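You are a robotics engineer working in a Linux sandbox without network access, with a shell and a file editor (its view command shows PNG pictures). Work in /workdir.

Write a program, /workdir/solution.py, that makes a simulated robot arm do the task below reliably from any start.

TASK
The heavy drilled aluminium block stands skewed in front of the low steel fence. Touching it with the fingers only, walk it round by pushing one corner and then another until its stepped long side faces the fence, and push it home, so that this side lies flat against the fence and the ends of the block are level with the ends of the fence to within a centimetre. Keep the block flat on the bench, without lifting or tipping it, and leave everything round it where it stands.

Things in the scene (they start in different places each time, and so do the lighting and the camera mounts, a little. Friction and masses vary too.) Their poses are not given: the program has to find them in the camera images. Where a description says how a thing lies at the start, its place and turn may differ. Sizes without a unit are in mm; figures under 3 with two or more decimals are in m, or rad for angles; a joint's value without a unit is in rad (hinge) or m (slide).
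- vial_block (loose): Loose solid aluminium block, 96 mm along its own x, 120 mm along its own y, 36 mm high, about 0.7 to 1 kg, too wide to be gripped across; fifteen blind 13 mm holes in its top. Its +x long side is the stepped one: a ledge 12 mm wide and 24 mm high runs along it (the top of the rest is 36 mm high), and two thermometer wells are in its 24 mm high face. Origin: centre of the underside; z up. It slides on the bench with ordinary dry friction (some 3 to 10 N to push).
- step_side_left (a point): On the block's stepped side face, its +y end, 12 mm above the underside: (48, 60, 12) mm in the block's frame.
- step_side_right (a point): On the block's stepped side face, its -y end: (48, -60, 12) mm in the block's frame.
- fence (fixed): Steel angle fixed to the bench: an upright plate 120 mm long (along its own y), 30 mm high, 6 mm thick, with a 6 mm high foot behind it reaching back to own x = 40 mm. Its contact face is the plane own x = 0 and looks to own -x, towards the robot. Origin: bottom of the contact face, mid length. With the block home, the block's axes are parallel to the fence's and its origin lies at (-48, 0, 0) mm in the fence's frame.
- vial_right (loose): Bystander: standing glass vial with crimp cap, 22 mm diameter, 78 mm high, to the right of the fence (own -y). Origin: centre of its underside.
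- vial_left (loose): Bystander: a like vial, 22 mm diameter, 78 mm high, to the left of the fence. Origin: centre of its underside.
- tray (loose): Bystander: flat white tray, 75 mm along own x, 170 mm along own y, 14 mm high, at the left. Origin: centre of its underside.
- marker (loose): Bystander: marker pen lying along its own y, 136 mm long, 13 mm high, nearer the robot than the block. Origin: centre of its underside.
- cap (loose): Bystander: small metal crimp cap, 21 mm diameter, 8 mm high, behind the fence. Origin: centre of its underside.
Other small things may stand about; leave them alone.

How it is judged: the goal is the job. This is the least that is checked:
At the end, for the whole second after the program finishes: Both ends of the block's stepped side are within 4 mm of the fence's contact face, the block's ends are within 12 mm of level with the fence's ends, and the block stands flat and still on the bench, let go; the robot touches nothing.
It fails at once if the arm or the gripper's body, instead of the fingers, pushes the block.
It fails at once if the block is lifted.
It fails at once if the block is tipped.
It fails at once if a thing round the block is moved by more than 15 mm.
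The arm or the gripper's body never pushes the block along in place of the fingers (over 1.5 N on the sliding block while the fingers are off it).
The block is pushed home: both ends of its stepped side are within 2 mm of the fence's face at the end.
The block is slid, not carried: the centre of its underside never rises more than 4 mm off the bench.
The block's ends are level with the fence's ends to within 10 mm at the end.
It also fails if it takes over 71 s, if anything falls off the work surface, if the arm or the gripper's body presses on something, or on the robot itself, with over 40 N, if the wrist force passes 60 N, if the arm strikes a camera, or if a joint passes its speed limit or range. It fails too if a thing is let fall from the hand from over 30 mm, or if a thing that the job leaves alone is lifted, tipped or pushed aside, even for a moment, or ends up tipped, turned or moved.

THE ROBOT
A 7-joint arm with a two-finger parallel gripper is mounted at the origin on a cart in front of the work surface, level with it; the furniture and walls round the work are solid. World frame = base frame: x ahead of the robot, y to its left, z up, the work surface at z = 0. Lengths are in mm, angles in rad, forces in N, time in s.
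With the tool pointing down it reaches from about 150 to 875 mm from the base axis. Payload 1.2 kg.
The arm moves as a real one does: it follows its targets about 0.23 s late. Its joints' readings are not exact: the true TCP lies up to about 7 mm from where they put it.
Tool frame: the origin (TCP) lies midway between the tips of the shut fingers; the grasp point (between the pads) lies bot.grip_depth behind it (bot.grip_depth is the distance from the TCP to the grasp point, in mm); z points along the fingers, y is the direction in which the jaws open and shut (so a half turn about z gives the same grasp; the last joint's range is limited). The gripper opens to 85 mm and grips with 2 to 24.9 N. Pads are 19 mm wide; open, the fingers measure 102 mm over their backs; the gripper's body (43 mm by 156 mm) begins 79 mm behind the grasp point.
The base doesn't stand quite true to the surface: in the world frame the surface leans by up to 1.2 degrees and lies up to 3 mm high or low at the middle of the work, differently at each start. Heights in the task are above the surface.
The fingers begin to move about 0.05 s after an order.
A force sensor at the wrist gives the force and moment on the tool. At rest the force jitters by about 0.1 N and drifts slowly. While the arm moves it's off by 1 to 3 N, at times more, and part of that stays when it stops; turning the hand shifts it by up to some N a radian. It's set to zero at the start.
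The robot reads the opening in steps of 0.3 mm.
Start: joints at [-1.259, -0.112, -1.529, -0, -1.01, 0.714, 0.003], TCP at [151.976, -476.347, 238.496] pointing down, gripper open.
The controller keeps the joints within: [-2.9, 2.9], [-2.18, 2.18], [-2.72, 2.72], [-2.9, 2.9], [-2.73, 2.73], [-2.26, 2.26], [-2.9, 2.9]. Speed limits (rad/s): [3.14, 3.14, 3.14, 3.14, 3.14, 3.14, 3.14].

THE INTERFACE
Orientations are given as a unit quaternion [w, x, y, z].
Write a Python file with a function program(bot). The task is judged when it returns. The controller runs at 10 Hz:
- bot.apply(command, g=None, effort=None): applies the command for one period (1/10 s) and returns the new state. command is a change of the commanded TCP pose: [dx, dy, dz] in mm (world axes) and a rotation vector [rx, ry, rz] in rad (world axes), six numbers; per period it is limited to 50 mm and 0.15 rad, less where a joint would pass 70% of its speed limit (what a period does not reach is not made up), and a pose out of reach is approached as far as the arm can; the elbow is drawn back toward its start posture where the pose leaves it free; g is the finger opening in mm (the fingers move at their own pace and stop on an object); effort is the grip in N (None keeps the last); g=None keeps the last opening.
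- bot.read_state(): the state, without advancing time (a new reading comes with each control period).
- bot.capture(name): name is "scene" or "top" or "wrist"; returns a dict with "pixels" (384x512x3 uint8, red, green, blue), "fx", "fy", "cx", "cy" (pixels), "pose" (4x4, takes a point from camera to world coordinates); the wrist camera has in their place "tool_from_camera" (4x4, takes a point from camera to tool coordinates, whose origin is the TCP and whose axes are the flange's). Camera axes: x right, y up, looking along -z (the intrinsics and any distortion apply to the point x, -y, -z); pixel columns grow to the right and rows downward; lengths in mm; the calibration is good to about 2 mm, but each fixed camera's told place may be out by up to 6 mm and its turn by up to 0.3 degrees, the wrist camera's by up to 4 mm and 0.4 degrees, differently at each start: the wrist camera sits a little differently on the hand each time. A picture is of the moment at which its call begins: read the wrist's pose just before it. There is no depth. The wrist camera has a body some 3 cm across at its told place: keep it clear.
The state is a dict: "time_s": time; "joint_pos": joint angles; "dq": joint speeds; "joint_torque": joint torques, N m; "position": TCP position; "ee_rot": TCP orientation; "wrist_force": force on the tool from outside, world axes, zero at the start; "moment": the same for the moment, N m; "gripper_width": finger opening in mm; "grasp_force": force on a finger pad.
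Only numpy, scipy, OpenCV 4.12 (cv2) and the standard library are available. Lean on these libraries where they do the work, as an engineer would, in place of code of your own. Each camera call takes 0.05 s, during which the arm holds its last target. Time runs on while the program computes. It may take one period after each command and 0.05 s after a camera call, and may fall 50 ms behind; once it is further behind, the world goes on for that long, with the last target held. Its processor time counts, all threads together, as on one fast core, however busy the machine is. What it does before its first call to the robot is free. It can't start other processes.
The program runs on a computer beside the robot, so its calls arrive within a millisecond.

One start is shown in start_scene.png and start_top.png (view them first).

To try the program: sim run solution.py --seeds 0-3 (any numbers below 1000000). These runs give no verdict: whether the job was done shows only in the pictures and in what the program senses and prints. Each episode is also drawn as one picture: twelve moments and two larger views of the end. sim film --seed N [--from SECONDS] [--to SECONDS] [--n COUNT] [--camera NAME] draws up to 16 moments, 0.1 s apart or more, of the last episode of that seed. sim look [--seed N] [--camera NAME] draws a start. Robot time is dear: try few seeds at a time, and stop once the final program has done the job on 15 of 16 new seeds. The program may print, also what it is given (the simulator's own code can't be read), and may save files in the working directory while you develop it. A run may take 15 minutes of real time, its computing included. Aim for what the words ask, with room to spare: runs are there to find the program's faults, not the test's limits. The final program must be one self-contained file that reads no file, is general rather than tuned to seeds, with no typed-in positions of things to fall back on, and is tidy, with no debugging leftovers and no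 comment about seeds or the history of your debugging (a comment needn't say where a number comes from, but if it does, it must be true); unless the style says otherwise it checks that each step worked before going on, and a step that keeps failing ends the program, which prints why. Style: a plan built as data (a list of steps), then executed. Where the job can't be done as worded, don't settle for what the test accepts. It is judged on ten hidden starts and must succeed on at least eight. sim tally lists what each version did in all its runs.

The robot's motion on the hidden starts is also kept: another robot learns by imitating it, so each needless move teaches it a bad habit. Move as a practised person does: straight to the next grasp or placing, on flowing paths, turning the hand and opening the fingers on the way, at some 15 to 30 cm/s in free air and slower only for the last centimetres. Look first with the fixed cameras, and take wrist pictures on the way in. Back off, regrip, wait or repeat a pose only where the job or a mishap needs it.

View /workdir/start_scene.png

View /workdir/start_top.png

```bash
cd /workdir; ls -la; sim --help; sim run --help; sim look --help; sim film --help; nproc; python3 -c "import cv2,scipy,numpy;print(cv2.__version__,scipy.__version__,numpy.__version__)"; python3 -c "import matplotlib"
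```

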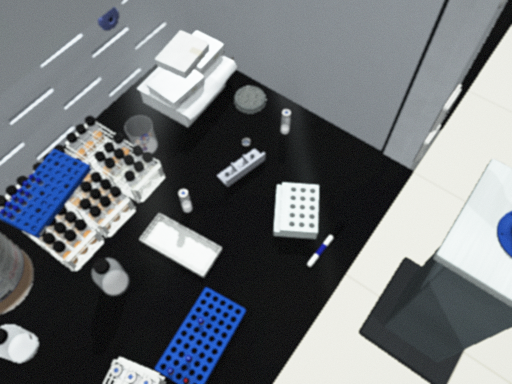

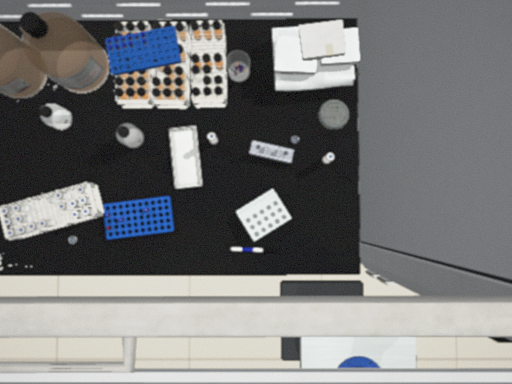

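```text
total 684
drwxr-xr-x  3 agent agent   4096 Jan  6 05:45 .
drwxr-xr-x 23 root  root    4096 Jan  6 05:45 ..
drwxr-xr-x  2 agent agent   4096 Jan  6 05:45 pics
-rw-r--r--  1 agent agent 349062 Jan  1  1970 start_scene.png
-rw-r--r--  1 agent agent 335052 Jan  1  1970 start_top.png
usage: sim [-h] {run,look,film,tally} ...

positional arguments:
  {run,look,film,tally}

options:
  -h, --help            show this help message and exit
usage: sim run [-h] [--seeds SEEDS] [--film] program

positional arguments:
  program

options:
  -h, --help     show this help message and exit
  --seeds SEEDS
  --film
usage: sim look [-h] [--seed SEED] [--camera CAMERA]

options:
  -h, --help       show this help message and exit
  --seed SEED
  --camera CAMERA
usage: sim film [-h] [--seed SEED] [--from START] [--to STOP] [--n N]
                [--camera CAMERA]

options:
  -h, --help       show this help message and exit
  --seed SEED
  --from START
  --to STOP
  --n N
  --camera CAMERA
4
4.12.0 1.16.1 2.3.5
Traceback (most recent call last):
  File "<string>", line 1, in <module>
    import matplotlib
ModuleNotFoundError: No module named 'matplotlib'
```

```bash
cd /workdir; mkdir -p dev data; cat > dev/grab.py <<'E'
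import numpy as np, pickle, time, os
def program(bot):
    d={n:bot.capture(n) for n in ("top","scene","wrist")}
    d['state']=bot.read_state()
    n=len([f for f in os.listdir('/workdir/data') if f.startswith('s')])
    pickle.dump(d,open('/workdir/data/s%02d.pkl'%n,'wb'))
    np.set_printoptions(precision=4,suppress=True)
    if n<2:
        for k in ("top","scene","wrist"): print(k,{a:b for a,b in d[k].items() if a!='pixels'})
        print(d['state'],bot.grip_depth,[a for a in dir(bot) if a[0]!='_'])
E
time sim run dev/grab.py --seeds 0-7; ls data pics
```

```text
seed 0: ran (1.45 s)
  peaks (forces smoothed over 0.04 s; joint_speed as a share of its limit): {'wrist_N': 0.08, 'joint_speed': 0.0}
  printed:
    top {'fx': 482.2476729155108, 'fy': 482.2476729155108, 'cx': 251.26560034860998, 'cy': 188.52224119108573, 'pose': array([[   0.0027,    0.9984,   -0.056 ,  485.4696],
           [  -1.    ,    0.0021,   -0.0097,  298.2337],
           [  -0.0096,    0.0561,    0.9984, 1358.062 ],
           [   0.    ,    0.    ,    0.    ,    1.    ]])}
    scene {'fx': 467.8080151140968, 'fy': 467.8080151140968, 'cx': 258.9897606850229, 'cy': 190.34046824067022, 'pose': array([[ -0.8419,   0.4716,  -0.2625, 247.488 ],
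           [ -0.5394,  -0.751 ,   0.3808, 685.7215],
           [ -0.0175,   0.4622,   0.8866, 984.3341],
           [  0.    ,   0.    ,   0.    ,   1.    ]])}
    wrist {'fx': 273.94500578886124, 'fy': 273.94500578886124, 'cx': 253.20473062338402, 'cy': 189.17676163274152, 'tool_from_camera': array([[  -0.0004,   -0.9511,   -0.3089,  -85.5366],
           [  -1.    ,    0.0004,    0.0002,   -1.7127],
           [  -0.    ,    0.3089,   -0.9511, -150.779 ],
           [   0.    ,    0.    ,    0.    ,    1.    ]])}
    {'time_s': 0.15, 'joint_pos': array([-1.256 , -0.1079, -1.5294,  0.0029, -1.0158,  0.7113,  0.0035]), 'dq': array([-0.0011, -0.0003,  0.0001, -0.0009,  0.0009, -0.0009,  0.0006]), 'joint_torque': array([ -0.0516, -12.6327,  18.0557,  -0.2823,   1.2911,   0.0239,
             0.0049]), 'position': array([ 154.0304, -474.1106,  236.1741]), 'ee_rot': array([-0.002 ,  0.5888,  0.8083,  0.0032]), 'wrist_force': array([ 0.0775,  0.0924, -0.0134]), 'moment': array([-0.0029, -0.0322,  0.0119]), 'grasp_force': 0.0, 'gripper_width': 84.693} 11.5 ['MotionError', 'apply', 'capture', 'grip_depth', 'read_state']
seed 1: ran (1.45 s)
  peaks (forces smoothed over 0.04 s; joint_speed as a share of its limit): {'wrist_N': 0.22, 'joint_speed': 0.01}
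seed 2: ran (1.45 s)
  peaks (forces smoothed over 0.04 s; joint_speed as a share of its limit): {'wrist_N': 0.24, 'joint_speed': 0.0}
seed 3: ran (1.45 s)
  peaks (forces smoothed over 0.04 s; joint_speed as a share of its limit): {'wrist_N': 0.27, 'joint_speed': 0.0}
  printed:
    top {'fx': 482.2476729155108, 'fy': 482.2476729155108, 'cx': 251.26560034860998, 'cy': 188.52224119108573, 'pose': array([[  -0.0124,    0.9981,   -0.0595,  459.0457],
           [  -0.9999,   -0.0129,   -0.0082,  286.8061],
           [  -0.009 ,    0.0594,    0.9982, 1370.6449],
           [   0.    ,    0.    ,    0.    ,    1.    ]])}
    scene {'fx': 467.8080151140968, 'fy': 467.8080151140968, 'cx': 258.9897606850229, 'cy': 190.34046824067022, 'pose': array([[ -0.7955,   0.5305,  -0.2929, 232.4455],
           [ -0.6059,  -0.7029,   0.3726, 702.3485],
           [ -0.0082,   0.4739,   0.8806, 983.9038],
           [  0.    ,   0.    ,   0.    ,   1.    ]])}
    wrist {'fx': 273.94500578886124, 'fy': 273.94500578886124, 'cx': 253.20473062338402, 'cy': 189.17676163274152, 'tool_from_camera': array([[  -0.0004,   -0.9511,   -0.3089,  -85.5375],
           [  -1.    ,    0.0004,    0.0002,   -1.7094],
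           [  -0.    ,    0.3089,   -0.9511, -150.7789],
           [   0.    ,    0.    ,    0.    ,    1.    ]])}
    {'time_s': 0.15, 'joint_pos': array([-1.2557, -0.1079, -1.5338,  0.0033, -1.0158,  0.7112,  0.0024]), 'dq': array([-0.0031, -0.0008,  0.0027, -0.0055,  0.0093, -0.0055, -0.0002]), 'joint_torque': array([ -0.322 , -12.899 ,  15.2644,  -0.4498,   1.2558,   0.0668,
             0.0057]), 'position': array([ 153.8651, -472.6182,  233.793 ]), 'ee_rot': array([-0.0036,  0.5882,  0.8087,  0.0047]), 'wrist_force': array([-0.1048,  0.1257, -0.1813]), 'moment': array([-0.0052, -0.0043,  0.0055]), 'grasp_force': 0.0, 'gripper_width': 84.693} 11.5 ['MotionError', 'apply', 'capture', 'grip_depth', 'read_state']
seed 4: ran (1.45 s)
  peaks (forces smoothed over 0.04 s; joint_speed as a share of its limit): {'wrist_N': 0.14, 'joint_speed': 0.0}
seed 5: ran (1.45 s)
  peaks (forces smoothed over 0.04 s; joint_speed as a share of its limit): {'wrist_N': 0.23, 'joint_speed': 0.0}
seed 6: ran (1.45 s)
  peaks (forces smoothed over 0.04 s; joint_speed as a share of its limit): {'wrist_N': 0.25, 'joint_speed': 0.01}
seed 7: ran (1.45 s)
  peaks (forces smoothed over 0.04 s; joint_speed as a share of its limit): {'wrist_N': 0.34, 'joint_speed': 0.01}
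8 run
data:
s00.pkl
s01.pkl
s02.pkl
s03.pkl
s04.pkl
s05.pkl
s06.pkl
s07.pkl

pics:

real	0m11.334s
user	0m0.034s
sys	0m0.004s
```

```bash
cd /workdir; cat > dev/v1.py <<'E'
import numpy as np, pickle, cv2,glob
T=[];S=[]
for f in sorted(glob.glob('data/s*.pkl')):
    d=pickle.load(open(f,'rb'))
    print(f,d['top']['pose'][:3,3])
    T.append(cv2.resize(d['top']['pixels'][100:290,170:380],None,fx=2.3,fy=2.3,interpolation=cv2.INTER_CUBIC))
    S.append(cv2.resize(d['scene']['pixels'][90:300,160:370],None,fx=2.3,fy=2.3,interpolation=cv2.INTER_CUBIC))
for n,L in (('t',T),('s',S)):
    cv2.imwrite('pics/%s.png'%n,np.vstack([np.hstack(L[:4]),np.hstack(L[4:8])])[...,::-1])
cv2.imwrite('pics/w.png',d['wrist']['pixels'][...,::-1])
E
python3 dev/v1.py
```

View /workdir/pics/t.png

View /workdir/pics/s.png

View /workdir/pics/w.png

```text
data/s00.pkl [ 459.04569241  286.80606902 1370.64492559]
data/s01.pkl [ 485.46960542  298.23368058 1358.06195663]
data/s02.pkl [ 507.15075415  304.14021551 1351.49916513]
data/s03.pkl [ 466.19438878  275.99817521 1378.62448363]
data/s04.pkl [ 461.89883779  277.38823174 1376.43992497]
data/s05.pkl [ 488.83968516  277.5274886  1381.62580793]
data/s06.pkl [ 502.81222661  305.62645513 1350.94944219]
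data/s07.pkl [ 473.4619642   289.69326681 1348.32779918]
```

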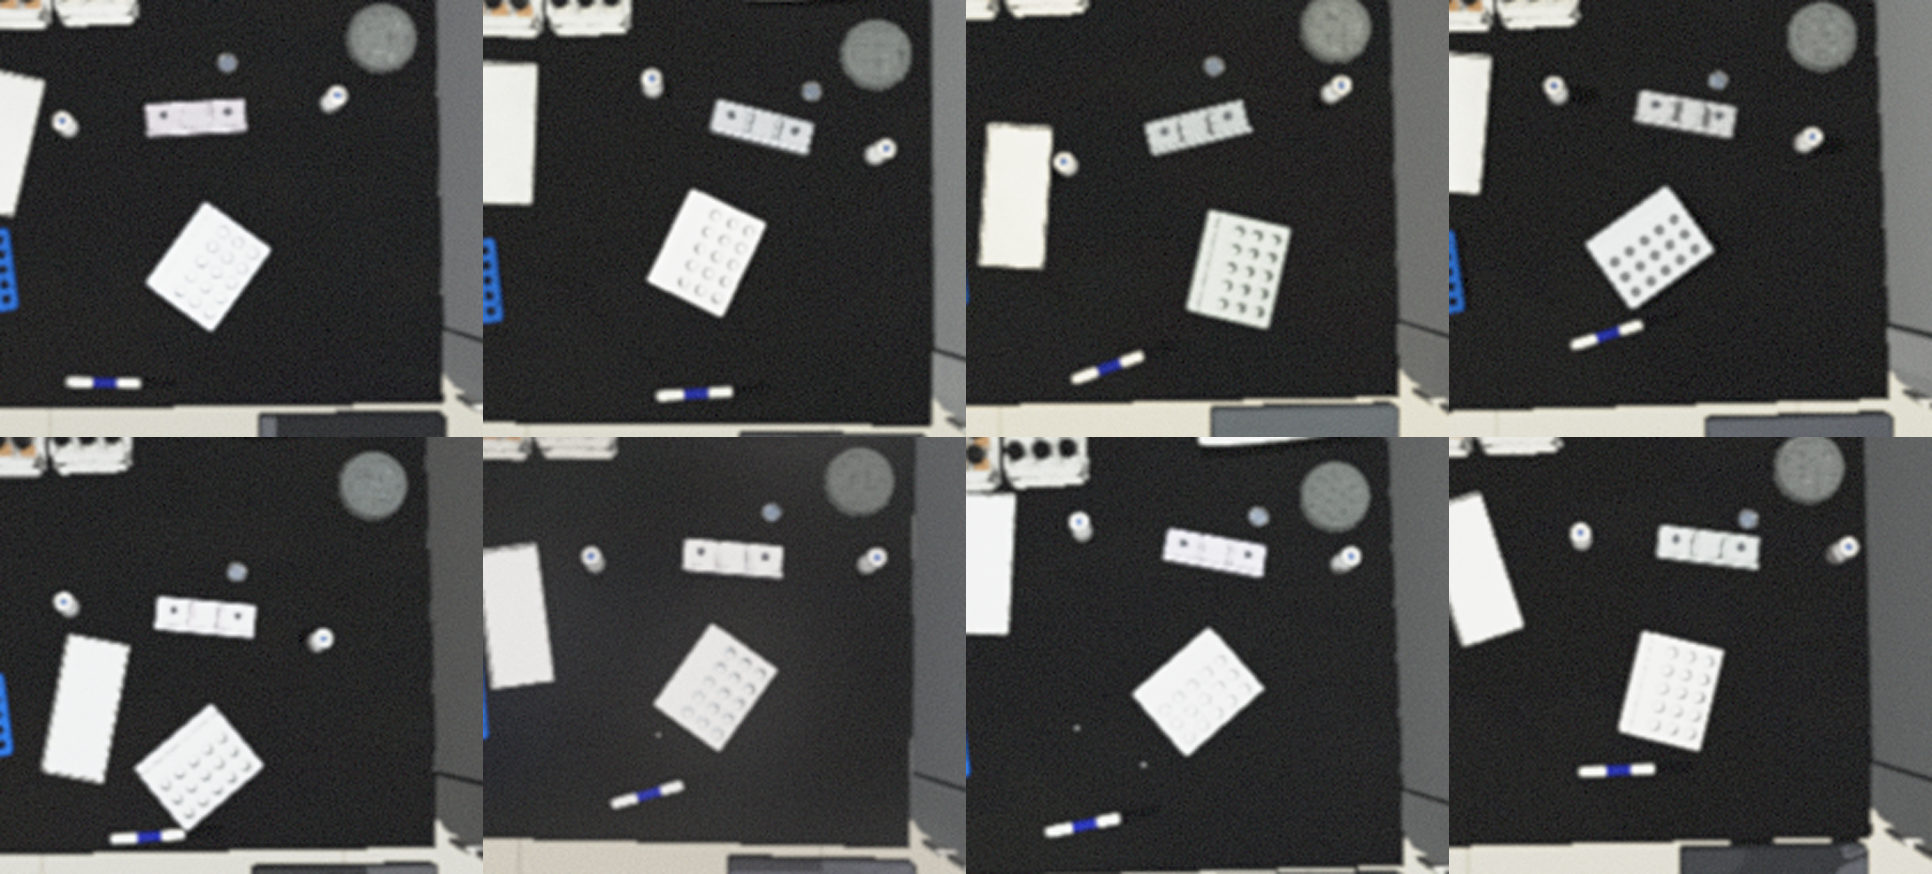

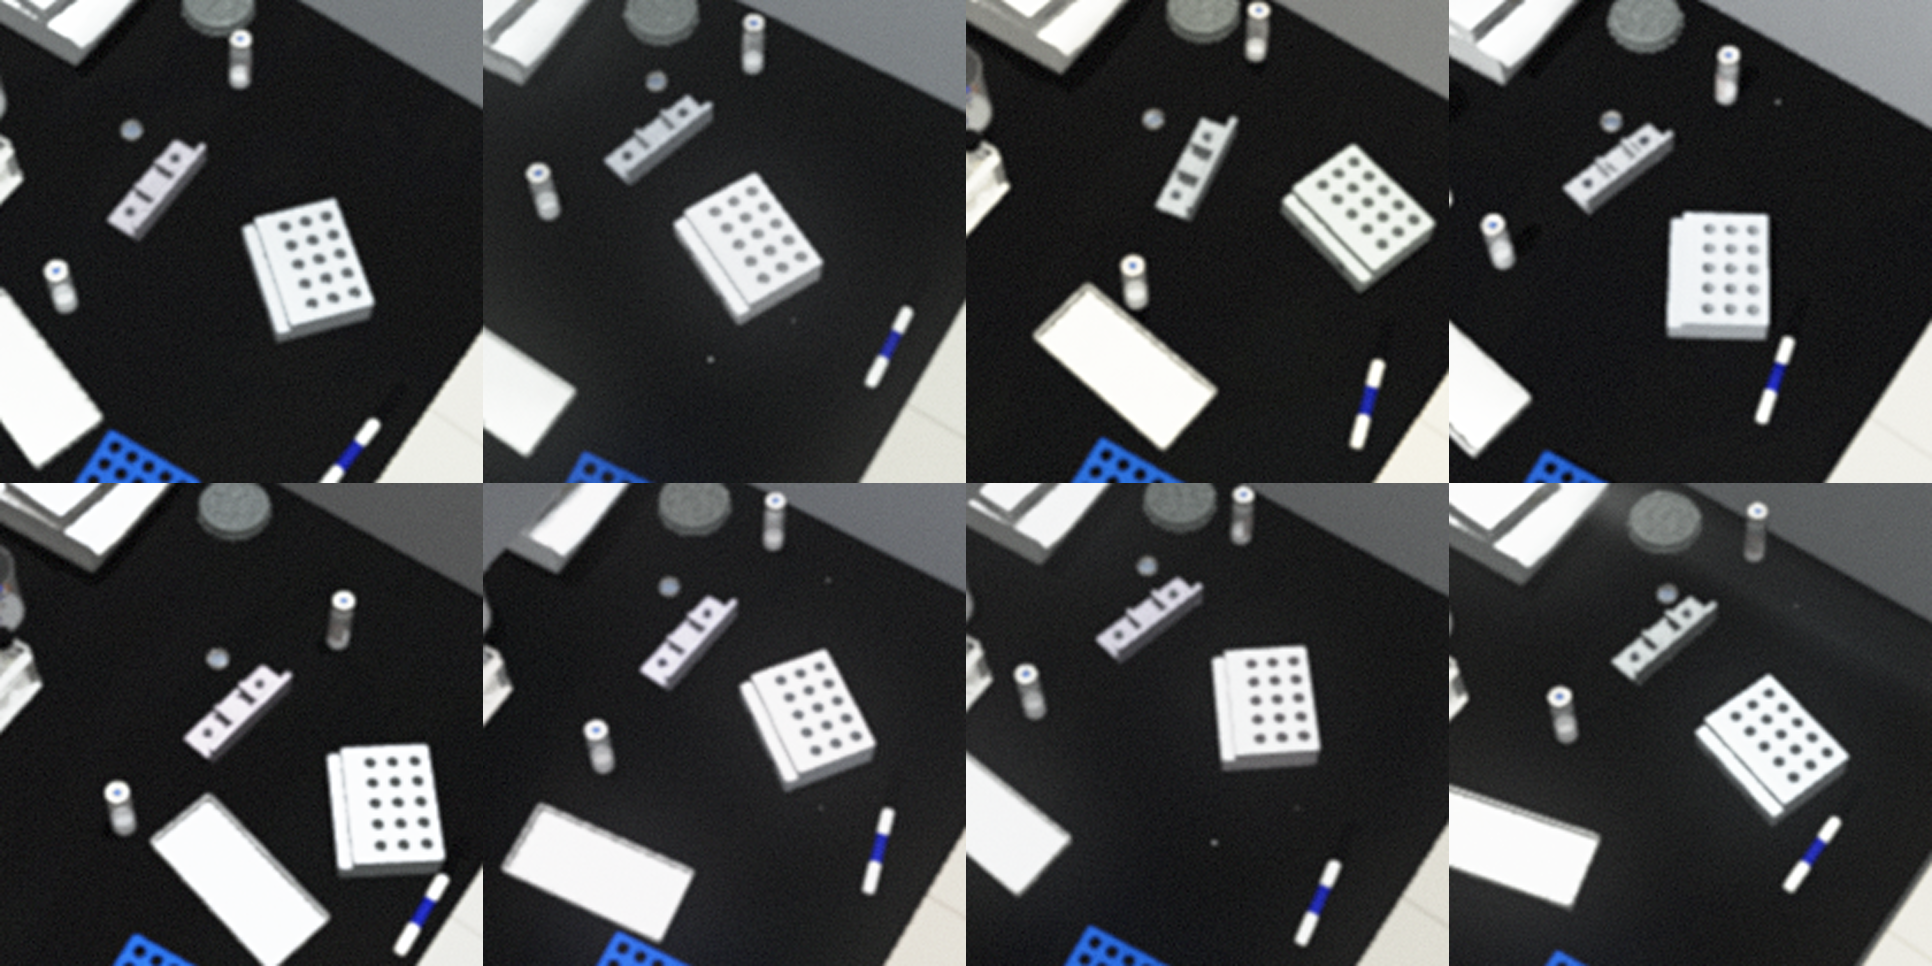

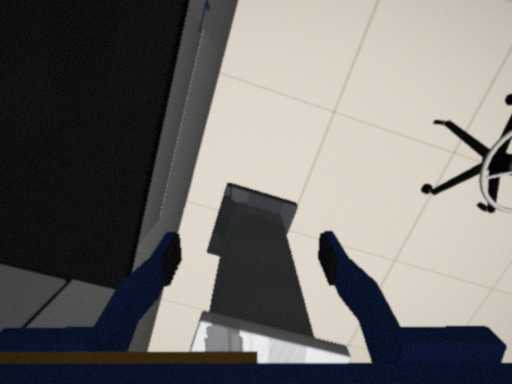

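```bash
cd /workdir; sim look --seed 0; sim look --seed 0 --camera foo; cat > dev/v2.py <<'E'
import numpy as np, pickle, cv2,glob
d=pickle.load(open('data/s01.pkl','rb'))
def proj(c,P):
    p=(P-c['pose'][:3,3])@c['pose'][:3,:3]
    return np.stack([c['cx']+c['fx']*p[...,0]/-p[...,2],c['cy']-c['fy']*p[...,1]/-p[...,2]],-1)
out=[]
for n in('top','scene'):
    c=d[n];im=cv2.resize(c['pixels'],None,fx=2,fy=2,interpolation=cv2.INTER_CUBIC)[...,::-1].copy()
    for x in range(-100,1001,100):
        for y in range(-500,1001,100):
            u=proj(c,np.array([x,y,0.]))*2+.5
            cv2.circle(im,tuple(u.astype(int)),2,(0,0,255),-1)
            if x%200==0 and y%200==0: cv2.putText(im,f'{x},{y}',tuple(u.astype(int)),0,.4,(0,200,0))
    out.append(im)
cv2.imwrite('pics/g.png',np.hstack(out))
E
python3 dev/v2.py; ls pics . 
```

View /workdir/pics/g.png

```text
picture: /workdir/pics/look_1.png
.:
data
dev
pics
start_scene.png
start_top.png

pics:
g.png
look_1.png
s.png
t.png
w.png
refused: cameras: scene, top, wrist
```

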